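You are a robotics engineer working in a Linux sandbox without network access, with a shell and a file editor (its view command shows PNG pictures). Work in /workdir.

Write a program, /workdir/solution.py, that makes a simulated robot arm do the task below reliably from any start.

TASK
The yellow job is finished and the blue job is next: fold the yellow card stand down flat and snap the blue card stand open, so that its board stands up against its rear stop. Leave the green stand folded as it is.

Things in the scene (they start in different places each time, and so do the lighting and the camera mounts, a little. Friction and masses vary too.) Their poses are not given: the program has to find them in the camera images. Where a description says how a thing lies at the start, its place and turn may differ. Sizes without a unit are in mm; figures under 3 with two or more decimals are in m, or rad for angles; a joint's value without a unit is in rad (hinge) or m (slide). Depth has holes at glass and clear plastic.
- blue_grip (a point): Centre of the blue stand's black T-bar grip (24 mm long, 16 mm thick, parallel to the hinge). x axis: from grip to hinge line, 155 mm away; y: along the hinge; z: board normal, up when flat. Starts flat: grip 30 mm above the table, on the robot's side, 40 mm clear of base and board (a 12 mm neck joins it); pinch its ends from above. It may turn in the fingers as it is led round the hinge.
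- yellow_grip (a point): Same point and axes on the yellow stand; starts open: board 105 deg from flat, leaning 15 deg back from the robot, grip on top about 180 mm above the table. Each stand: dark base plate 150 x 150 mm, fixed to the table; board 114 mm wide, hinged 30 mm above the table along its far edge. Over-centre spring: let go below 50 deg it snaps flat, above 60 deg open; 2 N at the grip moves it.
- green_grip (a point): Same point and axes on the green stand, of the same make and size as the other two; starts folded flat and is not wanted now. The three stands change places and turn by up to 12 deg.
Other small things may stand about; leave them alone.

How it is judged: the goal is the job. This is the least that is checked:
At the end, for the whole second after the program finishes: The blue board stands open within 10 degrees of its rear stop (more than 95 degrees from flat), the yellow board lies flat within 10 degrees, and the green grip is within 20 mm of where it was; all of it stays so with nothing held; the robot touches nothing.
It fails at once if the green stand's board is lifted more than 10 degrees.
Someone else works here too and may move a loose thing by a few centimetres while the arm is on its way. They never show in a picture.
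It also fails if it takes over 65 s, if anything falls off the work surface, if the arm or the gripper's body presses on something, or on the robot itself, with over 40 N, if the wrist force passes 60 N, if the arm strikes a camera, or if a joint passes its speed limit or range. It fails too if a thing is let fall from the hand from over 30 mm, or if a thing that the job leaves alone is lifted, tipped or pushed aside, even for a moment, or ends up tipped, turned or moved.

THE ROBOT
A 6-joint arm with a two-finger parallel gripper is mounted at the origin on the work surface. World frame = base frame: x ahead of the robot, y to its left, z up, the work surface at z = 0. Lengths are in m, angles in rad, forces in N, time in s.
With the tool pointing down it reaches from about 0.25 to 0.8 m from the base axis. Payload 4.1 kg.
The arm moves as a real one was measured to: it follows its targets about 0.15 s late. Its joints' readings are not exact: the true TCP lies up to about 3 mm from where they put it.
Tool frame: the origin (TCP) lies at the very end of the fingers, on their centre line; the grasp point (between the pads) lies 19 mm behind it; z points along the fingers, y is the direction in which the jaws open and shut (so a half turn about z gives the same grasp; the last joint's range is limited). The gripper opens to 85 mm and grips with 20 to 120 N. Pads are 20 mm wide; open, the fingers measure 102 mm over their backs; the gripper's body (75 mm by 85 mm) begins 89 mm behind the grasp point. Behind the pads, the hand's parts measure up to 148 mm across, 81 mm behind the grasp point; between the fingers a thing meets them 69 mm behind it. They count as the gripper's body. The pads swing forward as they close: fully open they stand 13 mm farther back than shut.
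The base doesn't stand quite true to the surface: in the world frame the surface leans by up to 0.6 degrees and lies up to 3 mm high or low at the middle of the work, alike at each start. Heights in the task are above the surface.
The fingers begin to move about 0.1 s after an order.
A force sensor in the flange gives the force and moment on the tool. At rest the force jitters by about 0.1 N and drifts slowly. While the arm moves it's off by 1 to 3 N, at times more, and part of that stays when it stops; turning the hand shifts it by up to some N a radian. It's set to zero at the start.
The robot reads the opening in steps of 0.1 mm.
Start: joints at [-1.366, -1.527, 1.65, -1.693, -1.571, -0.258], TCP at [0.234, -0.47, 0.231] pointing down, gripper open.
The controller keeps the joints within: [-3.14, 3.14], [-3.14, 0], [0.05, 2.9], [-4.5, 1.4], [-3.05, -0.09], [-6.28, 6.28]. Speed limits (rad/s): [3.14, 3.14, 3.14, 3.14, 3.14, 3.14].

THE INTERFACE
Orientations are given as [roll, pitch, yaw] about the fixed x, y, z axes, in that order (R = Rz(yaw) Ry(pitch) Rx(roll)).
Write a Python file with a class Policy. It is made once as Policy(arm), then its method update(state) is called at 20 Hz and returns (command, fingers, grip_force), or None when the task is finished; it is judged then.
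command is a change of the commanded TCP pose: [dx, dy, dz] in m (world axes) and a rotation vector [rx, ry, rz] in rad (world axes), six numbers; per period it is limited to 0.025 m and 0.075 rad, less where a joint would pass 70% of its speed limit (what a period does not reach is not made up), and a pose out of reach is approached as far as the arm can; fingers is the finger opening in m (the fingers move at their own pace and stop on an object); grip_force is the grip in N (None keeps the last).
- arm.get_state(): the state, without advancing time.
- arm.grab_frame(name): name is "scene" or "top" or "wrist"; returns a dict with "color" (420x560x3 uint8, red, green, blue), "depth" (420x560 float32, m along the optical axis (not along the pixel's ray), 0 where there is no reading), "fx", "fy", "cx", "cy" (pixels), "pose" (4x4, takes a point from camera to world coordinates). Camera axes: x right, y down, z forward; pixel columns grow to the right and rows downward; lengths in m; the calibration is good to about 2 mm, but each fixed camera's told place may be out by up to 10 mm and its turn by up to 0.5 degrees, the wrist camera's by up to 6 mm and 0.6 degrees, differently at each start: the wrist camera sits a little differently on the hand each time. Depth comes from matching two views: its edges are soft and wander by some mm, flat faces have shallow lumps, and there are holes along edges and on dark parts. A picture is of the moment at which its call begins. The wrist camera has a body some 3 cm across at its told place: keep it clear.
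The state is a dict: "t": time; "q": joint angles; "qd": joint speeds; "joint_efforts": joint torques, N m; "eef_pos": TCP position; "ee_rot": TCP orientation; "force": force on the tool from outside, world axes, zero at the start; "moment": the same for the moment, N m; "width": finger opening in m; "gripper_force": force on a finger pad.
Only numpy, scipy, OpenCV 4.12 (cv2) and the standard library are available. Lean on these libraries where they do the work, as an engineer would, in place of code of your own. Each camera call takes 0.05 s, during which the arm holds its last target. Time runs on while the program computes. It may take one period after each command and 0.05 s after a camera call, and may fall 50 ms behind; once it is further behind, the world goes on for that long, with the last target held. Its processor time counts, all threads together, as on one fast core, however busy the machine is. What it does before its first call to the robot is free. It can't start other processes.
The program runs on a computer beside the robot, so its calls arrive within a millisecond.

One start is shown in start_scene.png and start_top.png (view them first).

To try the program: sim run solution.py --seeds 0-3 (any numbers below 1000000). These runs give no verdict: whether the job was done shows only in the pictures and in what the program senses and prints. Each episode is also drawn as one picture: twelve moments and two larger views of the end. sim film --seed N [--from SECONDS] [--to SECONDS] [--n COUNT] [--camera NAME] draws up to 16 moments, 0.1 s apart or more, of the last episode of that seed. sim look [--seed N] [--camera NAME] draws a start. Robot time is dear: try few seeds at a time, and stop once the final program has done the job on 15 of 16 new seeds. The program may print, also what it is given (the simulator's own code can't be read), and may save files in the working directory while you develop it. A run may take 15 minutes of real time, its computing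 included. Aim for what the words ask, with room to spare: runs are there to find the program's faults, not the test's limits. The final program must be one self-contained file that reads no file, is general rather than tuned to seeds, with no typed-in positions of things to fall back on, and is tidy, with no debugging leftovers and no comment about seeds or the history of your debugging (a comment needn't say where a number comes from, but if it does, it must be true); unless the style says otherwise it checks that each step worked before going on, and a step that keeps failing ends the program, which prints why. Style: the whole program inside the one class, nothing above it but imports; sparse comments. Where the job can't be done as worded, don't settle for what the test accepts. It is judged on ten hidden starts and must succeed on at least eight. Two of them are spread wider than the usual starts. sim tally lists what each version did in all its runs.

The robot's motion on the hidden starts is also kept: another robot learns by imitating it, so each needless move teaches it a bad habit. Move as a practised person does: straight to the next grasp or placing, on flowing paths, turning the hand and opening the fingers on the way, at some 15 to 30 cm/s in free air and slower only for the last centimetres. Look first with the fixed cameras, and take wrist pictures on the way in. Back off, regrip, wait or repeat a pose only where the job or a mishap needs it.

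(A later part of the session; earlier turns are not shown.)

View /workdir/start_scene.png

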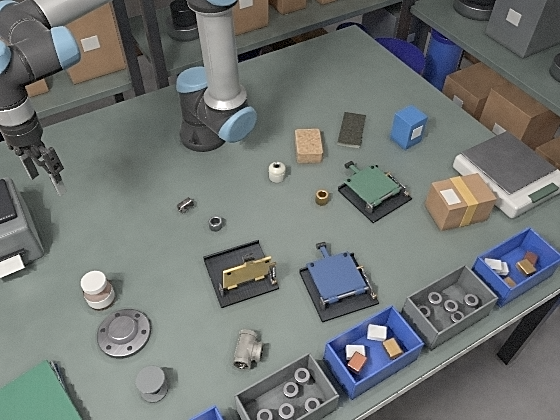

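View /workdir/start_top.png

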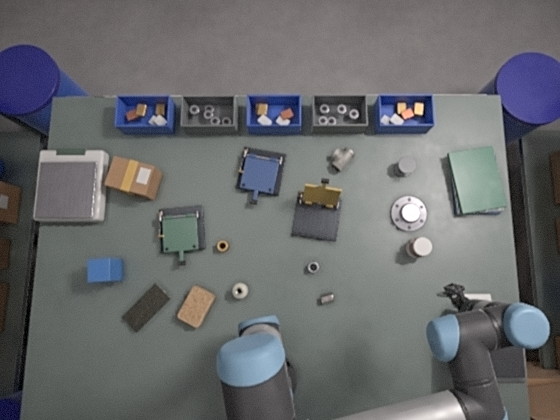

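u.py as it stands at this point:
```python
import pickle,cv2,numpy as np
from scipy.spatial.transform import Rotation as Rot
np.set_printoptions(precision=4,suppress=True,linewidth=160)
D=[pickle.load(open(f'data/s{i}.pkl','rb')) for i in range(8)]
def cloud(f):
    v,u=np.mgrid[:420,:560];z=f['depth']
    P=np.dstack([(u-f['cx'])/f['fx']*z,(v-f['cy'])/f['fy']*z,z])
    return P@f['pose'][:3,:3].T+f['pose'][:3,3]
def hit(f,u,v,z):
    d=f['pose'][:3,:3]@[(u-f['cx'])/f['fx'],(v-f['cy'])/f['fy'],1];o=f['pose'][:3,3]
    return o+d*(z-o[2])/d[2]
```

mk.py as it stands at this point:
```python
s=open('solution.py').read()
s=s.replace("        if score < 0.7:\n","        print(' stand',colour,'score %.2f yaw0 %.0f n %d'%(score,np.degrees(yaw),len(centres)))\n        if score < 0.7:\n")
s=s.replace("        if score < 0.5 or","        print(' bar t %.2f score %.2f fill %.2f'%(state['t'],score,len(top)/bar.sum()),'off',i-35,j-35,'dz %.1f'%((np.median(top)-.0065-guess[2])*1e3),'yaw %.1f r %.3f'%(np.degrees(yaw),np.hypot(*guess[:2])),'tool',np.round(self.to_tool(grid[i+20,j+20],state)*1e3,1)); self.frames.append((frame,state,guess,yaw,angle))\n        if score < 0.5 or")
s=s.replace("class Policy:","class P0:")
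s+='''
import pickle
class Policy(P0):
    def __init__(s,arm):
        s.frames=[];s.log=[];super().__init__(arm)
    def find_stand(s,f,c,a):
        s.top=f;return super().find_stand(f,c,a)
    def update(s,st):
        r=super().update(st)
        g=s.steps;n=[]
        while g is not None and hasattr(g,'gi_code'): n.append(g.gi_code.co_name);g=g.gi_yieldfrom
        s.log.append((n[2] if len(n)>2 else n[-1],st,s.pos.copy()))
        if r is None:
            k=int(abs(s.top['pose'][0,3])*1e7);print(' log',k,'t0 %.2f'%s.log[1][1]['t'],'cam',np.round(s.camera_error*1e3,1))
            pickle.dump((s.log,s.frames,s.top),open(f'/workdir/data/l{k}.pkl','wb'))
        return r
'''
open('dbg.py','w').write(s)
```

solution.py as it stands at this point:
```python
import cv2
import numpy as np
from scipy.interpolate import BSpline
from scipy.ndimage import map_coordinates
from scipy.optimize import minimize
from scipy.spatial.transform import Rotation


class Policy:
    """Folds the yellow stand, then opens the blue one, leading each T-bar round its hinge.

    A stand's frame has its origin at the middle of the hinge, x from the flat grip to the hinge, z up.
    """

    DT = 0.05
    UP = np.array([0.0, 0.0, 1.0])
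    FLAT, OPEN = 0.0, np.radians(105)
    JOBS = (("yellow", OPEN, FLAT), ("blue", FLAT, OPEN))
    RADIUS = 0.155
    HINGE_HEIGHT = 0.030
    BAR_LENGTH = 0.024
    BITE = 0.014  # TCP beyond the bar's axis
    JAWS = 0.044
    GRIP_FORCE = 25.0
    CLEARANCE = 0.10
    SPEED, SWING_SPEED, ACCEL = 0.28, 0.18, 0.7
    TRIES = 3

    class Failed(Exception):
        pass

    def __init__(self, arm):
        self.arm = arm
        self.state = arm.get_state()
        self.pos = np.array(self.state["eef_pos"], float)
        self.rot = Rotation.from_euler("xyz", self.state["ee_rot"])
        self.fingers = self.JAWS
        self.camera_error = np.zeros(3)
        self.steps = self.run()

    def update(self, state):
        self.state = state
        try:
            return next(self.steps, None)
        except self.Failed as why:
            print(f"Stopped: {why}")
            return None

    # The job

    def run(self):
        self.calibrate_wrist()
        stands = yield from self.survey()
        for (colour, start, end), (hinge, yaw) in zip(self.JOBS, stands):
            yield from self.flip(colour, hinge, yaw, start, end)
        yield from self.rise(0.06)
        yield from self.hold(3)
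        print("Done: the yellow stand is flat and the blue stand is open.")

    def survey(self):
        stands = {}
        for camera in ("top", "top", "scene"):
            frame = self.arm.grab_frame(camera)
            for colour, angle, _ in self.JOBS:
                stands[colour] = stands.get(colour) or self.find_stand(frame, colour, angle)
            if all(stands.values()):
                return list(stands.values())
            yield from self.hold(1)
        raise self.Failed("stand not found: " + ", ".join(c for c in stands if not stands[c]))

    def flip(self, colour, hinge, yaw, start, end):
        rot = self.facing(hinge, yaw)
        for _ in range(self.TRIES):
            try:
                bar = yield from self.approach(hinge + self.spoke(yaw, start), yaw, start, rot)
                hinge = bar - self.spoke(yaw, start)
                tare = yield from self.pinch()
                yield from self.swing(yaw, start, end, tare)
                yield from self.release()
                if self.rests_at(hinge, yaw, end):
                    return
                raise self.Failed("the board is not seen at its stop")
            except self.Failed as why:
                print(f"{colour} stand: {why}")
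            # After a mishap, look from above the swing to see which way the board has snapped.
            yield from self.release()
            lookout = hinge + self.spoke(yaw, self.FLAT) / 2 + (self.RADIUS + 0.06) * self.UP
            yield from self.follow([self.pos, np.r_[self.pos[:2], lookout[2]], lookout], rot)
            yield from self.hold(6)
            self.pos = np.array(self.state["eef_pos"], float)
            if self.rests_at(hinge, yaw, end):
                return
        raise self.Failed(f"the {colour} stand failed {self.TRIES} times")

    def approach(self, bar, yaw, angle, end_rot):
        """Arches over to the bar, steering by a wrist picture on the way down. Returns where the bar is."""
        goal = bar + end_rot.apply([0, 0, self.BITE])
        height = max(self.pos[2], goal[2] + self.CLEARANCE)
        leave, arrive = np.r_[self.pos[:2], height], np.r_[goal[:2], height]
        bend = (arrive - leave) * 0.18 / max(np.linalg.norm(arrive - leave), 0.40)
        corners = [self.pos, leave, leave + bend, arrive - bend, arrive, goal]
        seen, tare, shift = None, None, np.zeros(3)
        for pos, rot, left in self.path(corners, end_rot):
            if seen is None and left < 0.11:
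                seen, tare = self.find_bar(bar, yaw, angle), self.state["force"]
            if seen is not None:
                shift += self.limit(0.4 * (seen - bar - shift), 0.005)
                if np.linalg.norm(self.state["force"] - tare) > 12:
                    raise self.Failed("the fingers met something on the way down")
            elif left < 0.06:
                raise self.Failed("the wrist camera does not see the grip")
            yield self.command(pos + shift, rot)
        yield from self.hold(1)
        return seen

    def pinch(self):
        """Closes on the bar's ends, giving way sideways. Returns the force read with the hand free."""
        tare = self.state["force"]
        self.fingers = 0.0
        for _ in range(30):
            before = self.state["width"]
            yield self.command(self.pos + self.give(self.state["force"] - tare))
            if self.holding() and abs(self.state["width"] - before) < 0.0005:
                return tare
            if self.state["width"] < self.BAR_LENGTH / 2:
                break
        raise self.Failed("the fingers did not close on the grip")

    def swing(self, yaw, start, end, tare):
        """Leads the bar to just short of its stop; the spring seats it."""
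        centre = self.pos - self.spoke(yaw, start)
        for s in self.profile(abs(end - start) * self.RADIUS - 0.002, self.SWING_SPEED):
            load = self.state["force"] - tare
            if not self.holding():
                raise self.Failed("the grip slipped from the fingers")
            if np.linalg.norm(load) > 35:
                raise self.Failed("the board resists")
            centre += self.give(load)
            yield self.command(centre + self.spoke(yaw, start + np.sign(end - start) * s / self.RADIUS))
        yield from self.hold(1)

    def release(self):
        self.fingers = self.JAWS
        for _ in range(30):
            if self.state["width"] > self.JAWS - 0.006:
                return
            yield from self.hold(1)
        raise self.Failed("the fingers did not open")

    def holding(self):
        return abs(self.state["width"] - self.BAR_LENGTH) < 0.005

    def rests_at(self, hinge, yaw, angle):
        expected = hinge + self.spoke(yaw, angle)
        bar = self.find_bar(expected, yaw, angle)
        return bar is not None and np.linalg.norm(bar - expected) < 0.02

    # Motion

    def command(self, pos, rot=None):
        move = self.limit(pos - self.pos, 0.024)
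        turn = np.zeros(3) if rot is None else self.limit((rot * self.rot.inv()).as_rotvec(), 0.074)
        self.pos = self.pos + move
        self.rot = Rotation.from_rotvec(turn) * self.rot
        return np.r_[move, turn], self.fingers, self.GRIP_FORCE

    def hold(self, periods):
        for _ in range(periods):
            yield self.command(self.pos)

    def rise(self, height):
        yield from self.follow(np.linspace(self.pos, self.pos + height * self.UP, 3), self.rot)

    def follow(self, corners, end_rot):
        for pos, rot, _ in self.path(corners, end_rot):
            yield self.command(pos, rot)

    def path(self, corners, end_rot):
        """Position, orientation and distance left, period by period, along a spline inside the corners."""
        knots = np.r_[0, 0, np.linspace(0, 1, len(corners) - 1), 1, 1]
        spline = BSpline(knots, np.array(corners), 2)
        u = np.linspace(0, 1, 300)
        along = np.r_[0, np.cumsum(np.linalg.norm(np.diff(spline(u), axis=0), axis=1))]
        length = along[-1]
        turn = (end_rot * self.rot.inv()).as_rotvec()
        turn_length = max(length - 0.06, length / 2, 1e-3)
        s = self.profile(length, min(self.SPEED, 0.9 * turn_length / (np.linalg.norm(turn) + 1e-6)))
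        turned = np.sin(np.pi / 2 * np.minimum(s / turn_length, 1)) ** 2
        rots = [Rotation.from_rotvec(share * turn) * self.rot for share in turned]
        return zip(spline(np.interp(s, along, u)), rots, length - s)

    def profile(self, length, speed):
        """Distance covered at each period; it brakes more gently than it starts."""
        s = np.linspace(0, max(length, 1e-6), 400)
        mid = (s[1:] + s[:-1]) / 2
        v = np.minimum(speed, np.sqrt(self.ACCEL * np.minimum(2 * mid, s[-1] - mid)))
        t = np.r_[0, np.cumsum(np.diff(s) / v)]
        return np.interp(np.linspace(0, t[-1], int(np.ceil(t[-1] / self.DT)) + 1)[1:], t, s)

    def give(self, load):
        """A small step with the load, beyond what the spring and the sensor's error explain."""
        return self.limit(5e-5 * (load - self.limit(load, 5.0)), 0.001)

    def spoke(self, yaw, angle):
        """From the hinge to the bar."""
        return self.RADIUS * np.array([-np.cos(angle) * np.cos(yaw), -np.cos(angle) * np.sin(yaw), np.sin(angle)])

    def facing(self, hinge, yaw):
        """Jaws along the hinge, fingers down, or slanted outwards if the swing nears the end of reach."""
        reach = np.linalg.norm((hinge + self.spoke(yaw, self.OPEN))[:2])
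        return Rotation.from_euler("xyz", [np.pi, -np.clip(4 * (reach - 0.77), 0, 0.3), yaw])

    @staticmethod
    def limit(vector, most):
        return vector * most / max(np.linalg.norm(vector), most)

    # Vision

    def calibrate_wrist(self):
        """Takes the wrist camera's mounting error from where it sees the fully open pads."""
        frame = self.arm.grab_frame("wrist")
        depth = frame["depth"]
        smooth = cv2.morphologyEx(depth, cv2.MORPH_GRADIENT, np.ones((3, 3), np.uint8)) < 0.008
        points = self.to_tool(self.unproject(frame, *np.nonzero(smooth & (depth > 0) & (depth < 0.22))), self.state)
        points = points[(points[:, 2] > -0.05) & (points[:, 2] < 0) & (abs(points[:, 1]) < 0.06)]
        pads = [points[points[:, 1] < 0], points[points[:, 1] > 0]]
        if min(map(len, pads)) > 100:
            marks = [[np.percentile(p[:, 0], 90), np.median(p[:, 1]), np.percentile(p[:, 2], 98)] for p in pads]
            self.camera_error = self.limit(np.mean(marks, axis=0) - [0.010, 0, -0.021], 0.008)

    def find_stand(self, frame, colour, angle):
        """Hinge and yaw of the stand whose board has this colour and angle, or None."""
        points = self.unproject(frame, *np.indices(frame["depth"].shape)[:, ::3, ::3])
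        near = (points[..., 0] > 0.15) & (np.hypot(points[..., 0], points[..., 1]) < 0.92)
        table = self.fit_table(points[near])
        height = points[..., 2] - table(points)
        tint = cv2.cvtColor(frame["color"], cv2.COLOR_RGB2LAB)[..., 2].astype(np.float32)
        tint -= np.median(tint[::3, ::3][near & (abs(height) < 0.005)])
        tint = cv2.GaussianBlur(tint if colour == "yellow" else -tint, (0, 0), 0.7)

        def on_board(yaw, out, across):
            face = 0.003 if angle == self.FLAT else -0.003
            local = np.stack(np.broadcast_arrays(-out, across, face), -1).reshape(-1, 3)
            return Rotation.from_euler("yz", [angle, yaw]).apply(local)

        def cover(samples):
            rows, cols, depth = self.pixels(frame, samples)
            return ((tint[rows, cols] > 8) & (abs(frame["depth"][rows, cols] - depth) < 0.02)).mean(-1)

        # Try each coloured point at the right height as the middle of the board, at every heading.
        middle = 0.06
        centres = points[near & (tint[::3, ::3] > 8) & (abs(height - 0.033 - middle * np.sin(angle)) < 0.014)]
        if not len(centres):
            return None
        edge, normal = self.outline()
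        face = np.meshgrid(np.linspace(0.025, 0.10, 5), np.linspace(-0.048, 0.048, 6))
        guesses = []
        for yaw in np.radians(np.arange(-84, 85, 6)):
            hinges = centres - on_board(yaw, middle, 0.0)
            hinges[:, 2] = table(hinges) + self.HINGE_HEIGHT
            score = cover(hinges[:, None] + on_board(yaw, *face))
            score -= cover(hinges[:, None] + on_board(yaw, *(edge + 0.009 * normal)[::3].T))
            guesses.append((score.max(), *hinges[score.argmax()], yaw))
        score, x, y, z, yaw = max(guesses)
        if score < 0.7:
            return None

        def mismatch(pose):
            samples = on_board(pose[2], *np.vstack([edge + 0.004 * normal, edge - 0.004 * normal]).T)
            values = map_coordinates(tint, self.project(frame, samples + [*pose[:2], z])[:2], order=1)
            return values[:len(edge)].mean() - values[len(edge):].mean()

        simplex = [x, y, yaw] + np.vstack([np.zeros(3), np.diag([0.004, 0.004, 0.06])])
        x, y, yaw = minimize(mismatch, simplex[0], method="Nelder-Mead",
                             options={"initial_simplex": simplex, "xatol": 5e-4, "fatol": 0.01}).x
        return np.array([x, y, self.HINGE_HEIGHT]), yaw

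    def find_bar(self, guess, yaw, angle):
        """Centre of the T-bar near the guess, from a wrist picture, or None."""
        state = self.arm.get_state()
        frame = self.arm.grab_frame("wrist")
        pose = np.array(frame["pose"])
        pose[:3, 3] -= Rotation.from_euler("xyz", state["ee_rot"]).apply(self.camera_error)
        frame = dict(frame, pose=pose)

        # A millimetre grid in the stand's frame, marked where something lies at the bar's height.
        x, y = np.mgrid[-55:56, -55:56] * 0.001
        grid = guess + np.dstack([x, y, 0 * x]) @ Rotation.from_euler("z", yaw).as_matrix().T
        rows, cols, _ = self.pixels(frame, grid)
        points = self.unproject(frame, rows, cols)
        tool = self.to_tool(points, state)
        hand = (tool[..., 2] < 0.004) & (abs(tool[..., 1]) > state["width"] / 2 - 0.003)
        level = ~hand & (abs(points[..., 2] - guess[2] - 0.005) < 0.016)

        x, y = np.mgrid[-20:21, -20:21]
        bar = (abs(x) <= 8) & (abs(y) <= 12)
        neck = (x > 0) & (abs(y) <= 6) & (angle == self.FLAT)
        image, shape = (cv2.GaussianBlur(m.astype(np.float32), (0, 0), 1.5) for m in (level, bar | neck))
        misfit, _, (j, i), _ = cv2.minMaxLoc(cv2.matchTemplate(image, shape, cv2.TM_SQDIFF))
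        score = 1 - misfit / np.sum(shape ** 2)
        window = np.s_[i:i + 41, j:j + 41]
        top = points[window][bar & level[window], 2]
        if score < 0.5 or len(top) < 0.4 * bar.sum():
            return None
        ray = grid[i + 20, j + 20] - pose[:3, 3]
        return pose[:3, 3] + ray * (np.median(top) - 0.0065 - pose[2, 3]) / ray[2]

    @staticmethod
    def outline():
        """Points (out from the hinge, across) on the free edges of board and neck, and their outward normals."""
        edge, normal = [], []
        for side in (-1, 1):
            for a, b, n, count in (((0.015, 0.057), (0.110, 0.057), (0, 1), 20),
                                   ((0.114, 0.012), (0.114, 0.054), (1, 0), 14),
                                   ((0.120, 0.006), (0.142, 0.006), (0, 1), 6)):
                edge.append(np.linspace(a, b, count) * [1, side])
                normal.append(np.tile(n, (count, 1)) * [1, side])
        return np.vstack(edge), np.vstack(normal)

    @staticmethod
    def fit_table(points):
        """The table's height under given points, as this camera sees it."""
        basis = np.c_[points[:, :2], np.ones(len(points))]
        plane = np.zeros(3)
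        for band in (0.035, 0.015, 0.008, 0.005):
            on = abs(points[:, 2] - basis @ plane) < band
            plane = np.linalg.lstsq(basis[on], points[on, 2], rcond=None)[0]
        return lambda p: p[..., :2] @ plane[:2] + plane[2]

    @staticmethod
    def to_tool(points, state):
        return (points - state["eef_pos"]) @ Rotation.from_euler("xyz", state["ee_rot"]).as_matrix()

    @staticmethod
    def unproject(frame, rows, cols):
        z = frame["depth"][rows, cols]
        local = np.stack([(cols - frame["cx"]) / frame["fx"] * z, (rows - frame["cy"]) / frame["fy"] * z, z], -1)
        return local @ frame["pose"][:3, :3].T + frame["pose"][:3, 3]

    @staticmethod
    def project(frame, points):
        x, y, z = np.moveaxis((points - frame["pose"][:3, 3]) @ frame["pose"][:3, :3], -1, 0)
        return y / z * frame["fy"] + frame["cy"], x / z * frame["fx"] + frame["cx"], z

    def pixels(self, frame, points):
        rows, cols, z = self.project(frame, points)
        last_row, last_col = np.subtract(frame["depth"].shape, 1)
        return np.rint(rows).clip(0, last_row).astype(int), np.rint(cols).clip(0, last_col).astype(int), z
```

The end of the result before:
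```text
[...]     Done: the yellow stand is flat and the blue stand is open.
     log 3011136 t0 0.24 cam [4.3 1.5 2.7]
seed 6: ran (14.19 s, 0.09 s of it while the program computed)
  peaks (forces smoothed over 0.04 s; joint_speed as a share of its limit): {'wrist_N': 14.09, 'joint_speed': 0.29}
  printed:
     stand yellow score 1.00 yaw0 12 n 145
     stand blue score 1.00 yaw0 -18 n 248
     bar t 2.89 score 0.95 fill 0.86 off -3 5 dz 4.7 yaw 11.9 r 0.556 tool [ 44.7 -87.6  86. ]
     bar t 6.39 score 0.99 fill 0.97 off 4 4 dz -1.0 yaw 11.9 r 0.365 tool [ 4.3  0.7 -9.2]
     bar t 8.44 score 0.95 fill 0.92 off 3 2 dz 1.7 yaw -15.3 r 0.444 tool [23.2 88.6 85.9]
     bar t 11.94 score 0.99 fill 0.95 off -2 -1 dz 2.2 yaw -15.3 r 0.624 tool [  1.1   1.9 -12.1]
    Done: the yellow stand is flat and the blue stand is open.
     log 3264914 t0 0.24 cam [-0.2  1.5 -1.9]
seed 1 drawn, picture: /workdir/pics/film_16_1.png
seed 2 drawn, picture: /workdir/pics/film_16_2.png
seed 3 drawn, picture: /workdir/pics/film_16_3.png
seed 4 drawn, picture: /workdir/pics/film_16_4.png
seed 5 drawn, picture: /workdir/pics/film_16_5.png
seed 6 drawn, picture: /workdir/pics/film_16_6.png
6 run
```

```bash
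cd /workdir; python - <<'E'
from u import *
import solution
class A:
    def get_state(s): return s.st
    def grab_frame(s,n): return s.f
a=A();a.st=D[0]['state'];p=solution.Policy(a);ims=[]
for k in (2890474,3039460,3165100,2909176,3011136,3264914):
    L,F,_=pickle.load(open(f'data/l{k}.pkl','rb'))
    B=[]
    for f,st,g,y,an in F: a.f,a.st=f,st;B.append(p.find_bar(g,y,an))
    f,st,g,y,an=F[0];d=B[0]-B[1];e=B[3]-B[2]
    R=Rot.from_euler('yz',[an,y]).as_matrix()
    x,yy=np.mgrid[46:130:3,-48:49:3].reshape(2,-1)*.001
    r,c,_=p.pixels(f,B[0]+np.c_[x,yy,0*x-.003]@R.T);Q=(p.unproject(f,r,c)-B[0])@R
    ok=(abs(Q[:,2])<.01)&(Q[:,0]>.035)&(Q[:,0]<.14);Q=Q[ok]
    co=np.linalg.lstsq(np.c_[Q[:,:2],np.ones(len(Q))],Q[:,2],rcond=None)[0]
    print('true dyaw %.2f'%np.degrees(np.arctan2(d[1],d[0])-y),'est %.2f'%np.degrees(-co[1]/np.sin(an)),ok.mean(),co,'blue %.2f'%np.degrees(np.arctan2(e[1],e[0])-F[2][3]))
    ims.append(np.vstack([F[0][0]['color'],F[1][0]['color']])[...,::-1])
cv2.imwrite('pics/z.png',np.vstack([np.hstack(ims[:3]),np.hstack(ims[3:])]))
E
```

View /workdir/pics/z.png

```text
true dyaw 1.83 est 2.36 0.9642857142857143 [ 0.009  -0.0398 -0.0028] blue -0.55
true dyaw 1.83 est 1.53 0.922077922077922 [ 0.0136 -0.0258 -0.0029] blue 0.65
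true dyaw 1.81 est 2.72 0.9025974025974026 [ 0.0017 -0.0459 -0.0016] blue -0.53
true dyaw 1.51 est 1.18 0.9945887445887446 [ 0.0073 -0.0199 -0.0031] blue 0.33
true dyaw -2.35 est -2.35 0.8376623376623377 [ 0.0156  0.0396 -0.0032] blue 0.65
true dyaw -1.17 est -1.48 0.8971861471861472 [ 0.0079  0.025  -0.0019] blue -0.22
```

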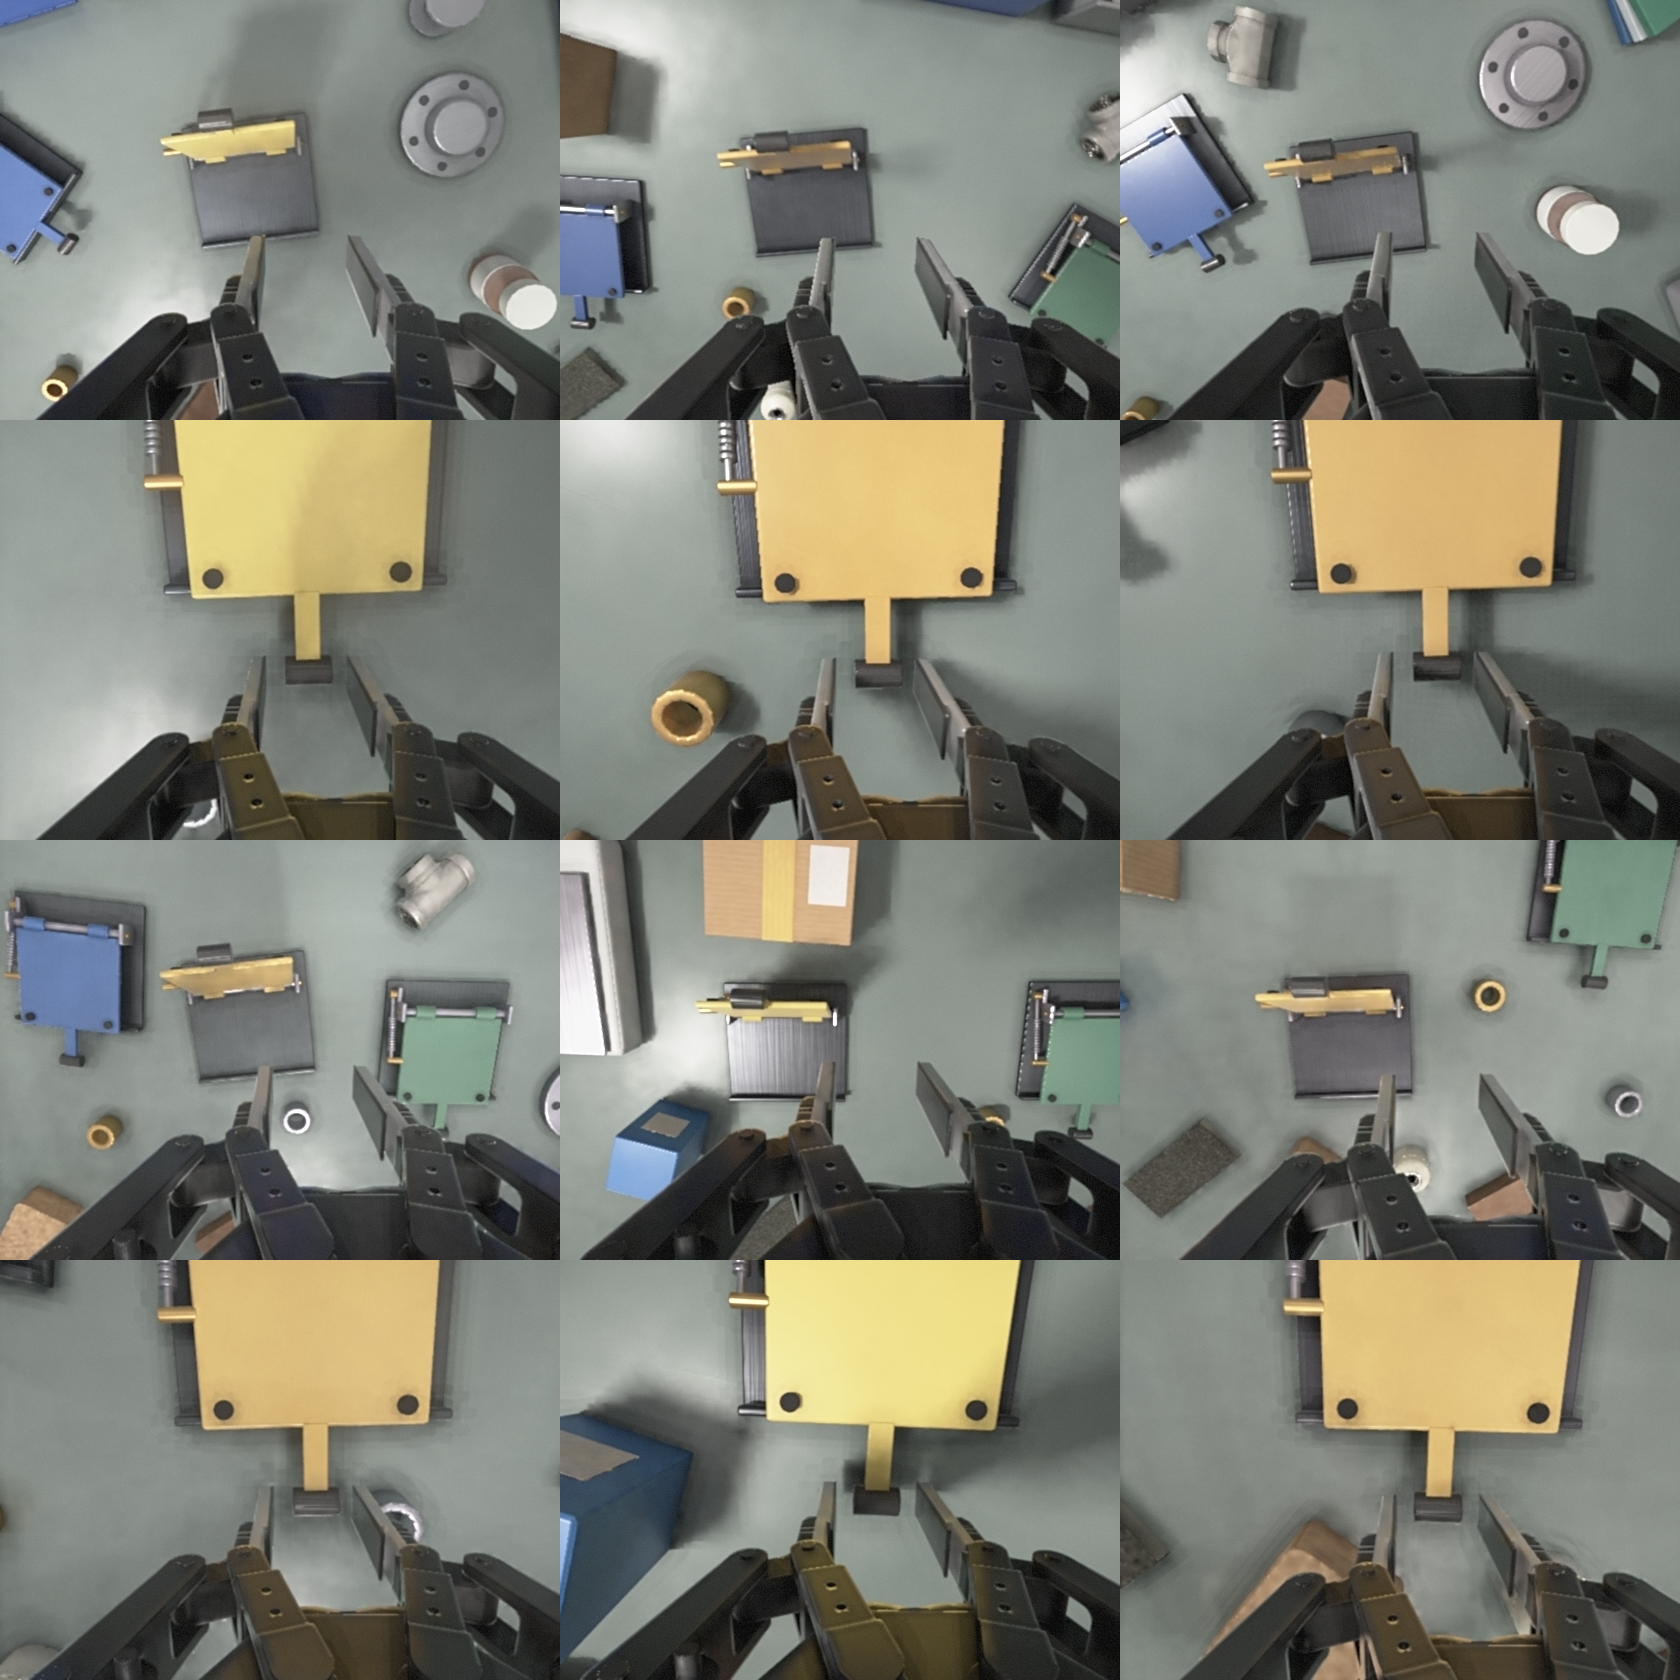

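```bash
cd /workdir; cat > clr.py <<'E'
from u import *
import solution,sys
class A:
    def get_state(s): return s.st
a=A();a.st=D[0]['state'];p=solution.Policy(a);ims=[]
tops=[d['top'] for d in D] if len(sys.argv)<2 else [pickle.load(open(f'data/l{k}.pkl','rb'))[2] for k in sys.argv[1:]]
for f in tops:
    P=cloud(f);tb=p.fit_table(P[(P[...,0]>.15)&(np.hypot(P[...,0],P[...,1])<.9)]);col=[]
    for c,an,_ in p.JOBS:
        h,y=p.find_stand(f,c,an);g=h+p.spoke(y,0);g[2]=tb(g)+.03
        x,yy=np.mgrid[100:-100:-1,100:-100:-1]*.001
        r,cc,_=p.pixels(f,g+np.dstack([x,yy,0*x])@Rot.from_euler('z',y).as_matrix().T)
        H=P[r,cc,2]-tb(P[r,cc]);H[f['depth'][r,cc]==0]=0
        for im in (f['color'][r,cc][...,::-1].copy(),cv2.applyColorMap(np.clip(H/.06*255,0,255).astype('u1'),cv2.COLORMAP_JET)):
            cv2.rectangle(im,(69,89),(131,111),(255,255,255));col.append(im)
    ims.append(np.vstack(col))
cv2.imwrite('pics/z.png',np.hstack(ims))
E
python clr.py
```

View /workdir/pics/z.png

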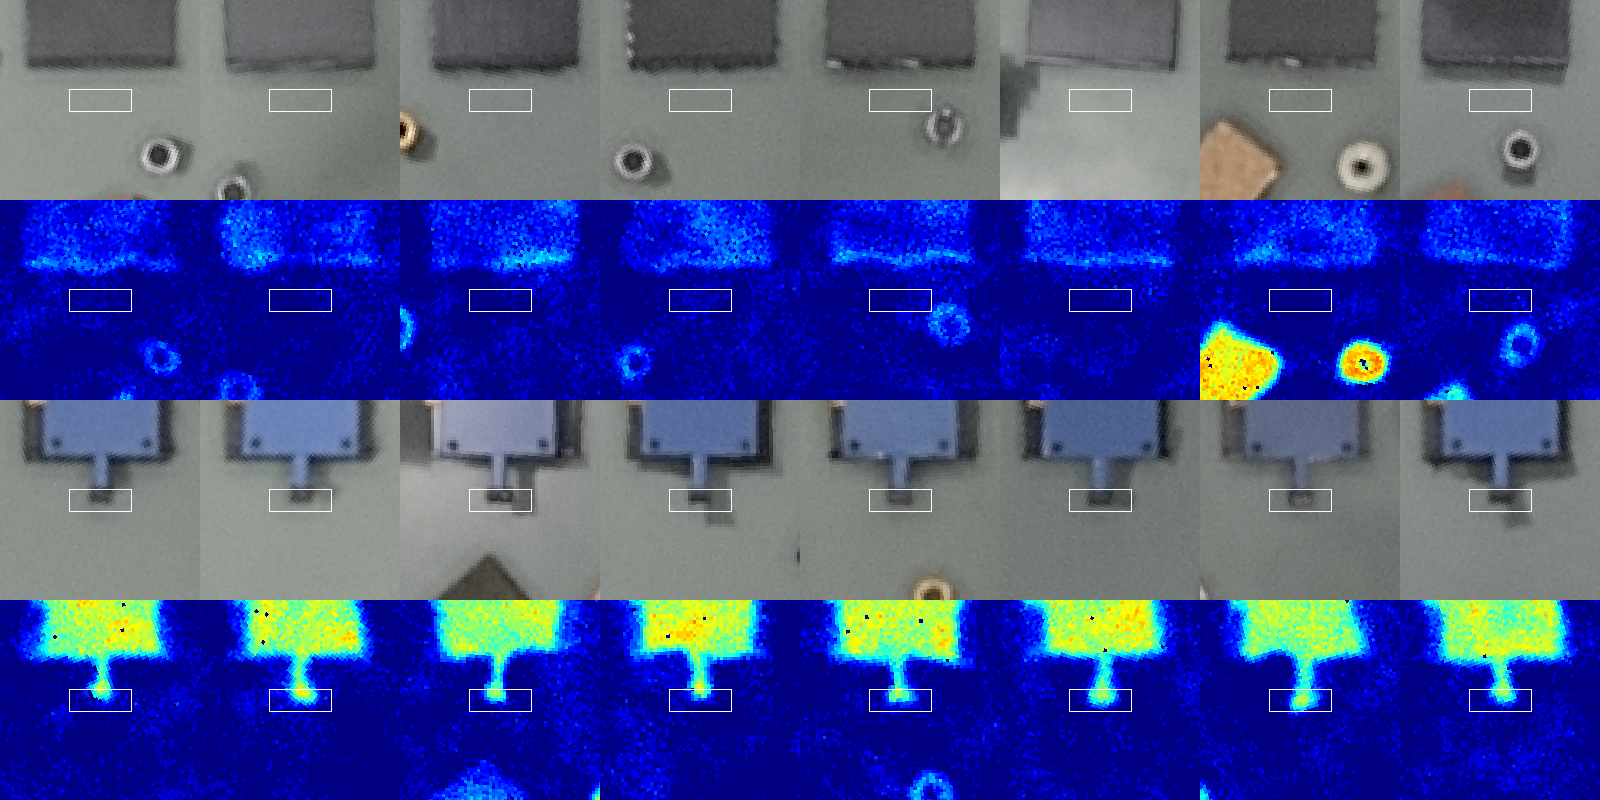

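```bash
cd /workdir; python - <<'E'
s=open('solution.py').read()
def rep(a,b):
    global s
    assert s.count(a)==1,a
    s=s.replace(a,b)
rep("    BITE = 0.014  # TCP beyond the bar's axis\n    JAWS = 0.044\n","    BITE = [0.003, 0.0, 0.015]  # from the bar's centre to the TCP, in tool axes\n    APPROACH_WIDTH, RELEASE_WIDTH = 0.044, 0.036\n")
rep("end_rot.apply([0, 0, self.BITE])","end_rot.apply(self.BITE)")
rep("        self.fingers = self.JAWS\n        self.camera","        self.fingers = self.APPROACH_WIDTH\n        self.camera")
rep("        self.fingers = self.JAWS\n","        self.fingers = max(self.fingers, self.RELEASE_WIDTH)\n")
rep("self.JAWS - 0.006","self.RELEASE_WIDTH - 0.003")
rep('''(hinge, yaw) in zip(self.JOBS, stands):
            yield from self.flip(colour, hinge, yaw, start, end)''','''stand in zip(self.JOBS, stands):
            yield from self.flip(colour, start, end, *stand)''')
rep('''    def flip(self, colour, hinge, yaw, start, end):
        rot = self.facing(hinge, yaw)
''','''    def flip(self, colour, start, end, hinge, yaw, clutter):
        rot = self.facing(hinge, yaw)
        # Let go just short of the stop, a little sooner if the fingertips would come down among loose things.
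        tips = self.HINGE_HEIGHT + self.spoke(yaw, end)[2] - self.BITE[2]
        short = np.clip(clutter + 0.010 - tips, 0.002, 0.022)
''')
rep("bar = yield from self.approach","bar, yaw = yield from self.approach")
rep("self.swing(yaw, start, end, tare)","self.swing(yaw, start, end, short, tare)")
rep('''start, end, tare):
        """Leads the bar to just short of its stop; the spring seats it."""''','''start, end, short, tare):
        """Leads the bar round the hinge, letting it turn between the pads."""''')
rep("self.RADIUS - 0.002,","self.RADIUS - short,")
rep(''' Returns where the bar is."""
''',''' Returns its place and yaw."""
        self.fingers = self.APPROACH_WIDTH
''')
rep('''                seen, tare = self.find_bar(bar, yaw, angle), self.state["force"]
''','''                frame, tare = self.wrist_frame(), self.state["force"]
                seen = self.find_bar(frame, bar, yaw, angle)
''')
rep("seen, tare, shift = None, None, np.zeros(3)","seen, shift = None, np.zeros(3)")
rep("        return seen\n","        return seen, self.upright_yaw(frame, seen, yaw) if angle == self.OPEN else yaw\n")
rep("self.find_bar(expected,","self.find_bar(self.wrist_frame(), expected,")
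rep('''        return np.array([x, y, self.HINGE_HEIGHT]), yaw
''','''        hinge = np.array([x, y, self.HINGE_HEIGHT])
        return hinge, yaw, self.height_around(frame, table, hinge + self.spoke(yaw, self.FLAT), yaw)

    def height_around(self, frame, table, spot, yaw):
        """Height of whatever stands under and beside the fingers when they hold a bar at this spot."""
        x, y = np.mgrid[-30:13:3, -45:46:3] * 0.001
        grid = spot + np.dstack([x, y, 0 * x + table(spot)]) @ Rotation.from_euler("z", yaw).as_matrix().T
        rows, cols, _ = self.pixels(frame, grid)
        points = self.unproject(frame, rows, cols)
        return np.percentile((points[..., 2] - table(points)) * (frame["depth"][rows, cols] > 0), 99)
''')
rep('"""Hinge and yaw of the stand whose board has this colour and angle, or None."""','"""Hinge, yaw and height of things at the flat grip's place, for a board of this colour and angle."""')
rep('''    def find_bar(self, guess, yaw, angle):
        """Centre of the T-bar near the guess, from a wrist picture, or None."""
''','''    def wrist_frame(self):
''')
rep('''        frame = dict(frame, pose=pose)

''','''        return dict(frame, pose=pose, state=state)

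    def find_bar(self, frame, guess, yaw, angle):
        """Centre of the T-bar near the guess in a wrist picture, or None."""
        state = frame["state"]
''')
rep('''    @staticmethod
    def outline''','''    def upright_yaw(self, frame, bar, yaw):
        """Corrects an open stand's yaw from the plane of its board in a wrist picture."""
        axes = Rotation.from_euler("yz", [self.OPEN, yaw]).as_matrix()
        x, y = np.mgrid[46:130:3, -48:49:3].reshape(2, -1) * 0.001
        rows, cols, _ = self.pixels(frame, bar + np.c_[x, y, 0 * x - 0.003] @ axes.T)
        points = (self.unproject(frame, rows, cols) - bar) @ axes
        points = points[(abs(points[:, 2]) < 0.01) & (points[:, 0] > 0.035) & (points[:, 0] < 0.14)]
        if len(points) < len(x) / 2:
            return yaw
        plane = np.linalg.lstsq(np.c_[points[:, :2], np.ones(len(points))], points[:, 2], rcond=None)[0]
        return yaw - plane[1] / np.sin(self.OPEN)

    @staticmethod
    def outline''')
open('solution.py','w').write(s)
s=open('mk.py').read().replace('s=s.replace("class Policy:"','''s=s.replace("0.002, 0.022)\\n","0.002, 0.022); print(' short %.3f'%short)\\n")\ns=s.replace("class Policy:"''');open('mk.py','w').write(s)
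E
python mk.py; python - <<'E' | paste - - - -
from u import *
import dbg
class A:
    def get_state(s): return D[0]['state']
p=dbg.Policy(A())
import io,contextlib
for d in D:
  for c,an,_ in p.JOBS:
    with contextlib.redirect_stdout(io.StringIO()): h,y,_=p.find_stand(d['top'],c,an)
    for cam in('top','scene'):
        f=dict(d[cam]);r,cc,_=p.pixels(f,h+p.spoke(y,an)*.45);im=f['color'].copy();cv2.circle(im,(int(cc),int(r)),38,(130,135,130),-1);f['color']=im
        p.find_stand(f,c,an)
E
cat dbg.py > fault.py; cat >> fault.py <<'E'
P1=Policy
class Policy(P1):
    n=0
    def facing(s,h,y): return Rotation.from_euler("xyz",[np.pi,-.3,y])
    def height_around(s,*a): return .05
    def pinch(s):
        s.n+=1
        if s.n in(1,3):
            yield from s.rise(.035); yield from s.hold(3)
        return (yield from super().pinch())
E
sim run fault.py --seeds 7
```

```text
seed 7: ran (21.95 s, 0.1 s of it while the program computed)
  peaks (forces smoothed over 0.04 s; joint_speed as a share of its limit): {'wrist_N': 25.57, 'joint_speed': 0.24}
  printed:
    numpy/_core/fromnumeric.py:3860: RuntimeWarning: Mean of empty slice.
      return _methods._mean(a, axis=axis, dtype=dtype,
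    numpy/_core/_methods.py:144: RuntimeWarning: invalid value encountered in scalar divide
      ret = ret.dtype.type(ret / rcount)
     stand yellow score 0.97 yaw0 18 n 133
     stand blue score 1.00 yaw0 -18 n 248
     bar t 2.25 score 0.92 fill 0.79 off -3 2 dz 2.5 yaw 14.7 r 0.603 tool [ 38.  -59.6 101.7]
    yellow stand: the fingers did not close on the grip
     bar t 6.00 score 0.16 fill 0.33 off -30 -23 dz -13.7 yaw 14.7 r 0.421 tool [-166.4   23.   173.6]
     bar t 6.60 score 0.91 fill 0.76 off 0 -1 dz 0.3 yaw 14.7 r 0.599 tool [ 39.3   0.3 102.9]
     bar t 10.10 score 0.99 fill 0.95 off 2 6 dz -0.4 yaw 14.7 r 0.421 tool [ 0.8  1.2 -8.4]
     bar t 11.30 score 0.98 fill 0.97 off 4 -1 dz 2.1 yaw -19.1 r 0.561 tool [ 3.2 78.7 91.9]
    blue stand: the fingers did not close on the grip
     bar t 15.35 score 0.00 fill 0.00 off -35 -35 dz nan yaw -19.1 r 0.752 tool [59.9 35.  86.8]
     bar t 16.20 score 0.98 fill 0.91 off -1 0 dz -0.9 yaw -19.1 r 0.564 tool [-51.6  -0.6 133.9]
     bar t 19.70 score 0.97 fill 0.86 off 0 3 dz 2.6 yaw -19.1 r 0.751 tool [  2.8  -0.2 -10.3]
    Done: the yellow stand is flat and the blue stand is open.
     log 2848950 t0 0.25 cam [ 0.1 -1.6 -0.3]
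seed 7 drawn, picture: /workdir/pics/film_17_7.png
1 run
  File "<stdin>", line 66
    """Corrects an open stand's yaw from the plane of its board in a wrist picture."""
                             ^
SyntaxError: unterminated string literal (detected at line 66)
Traceback (most recent call last):
  File "<stdin>", line 9, in <module>
ValueError: not enough values to unpack (expected 3, got 2)
```

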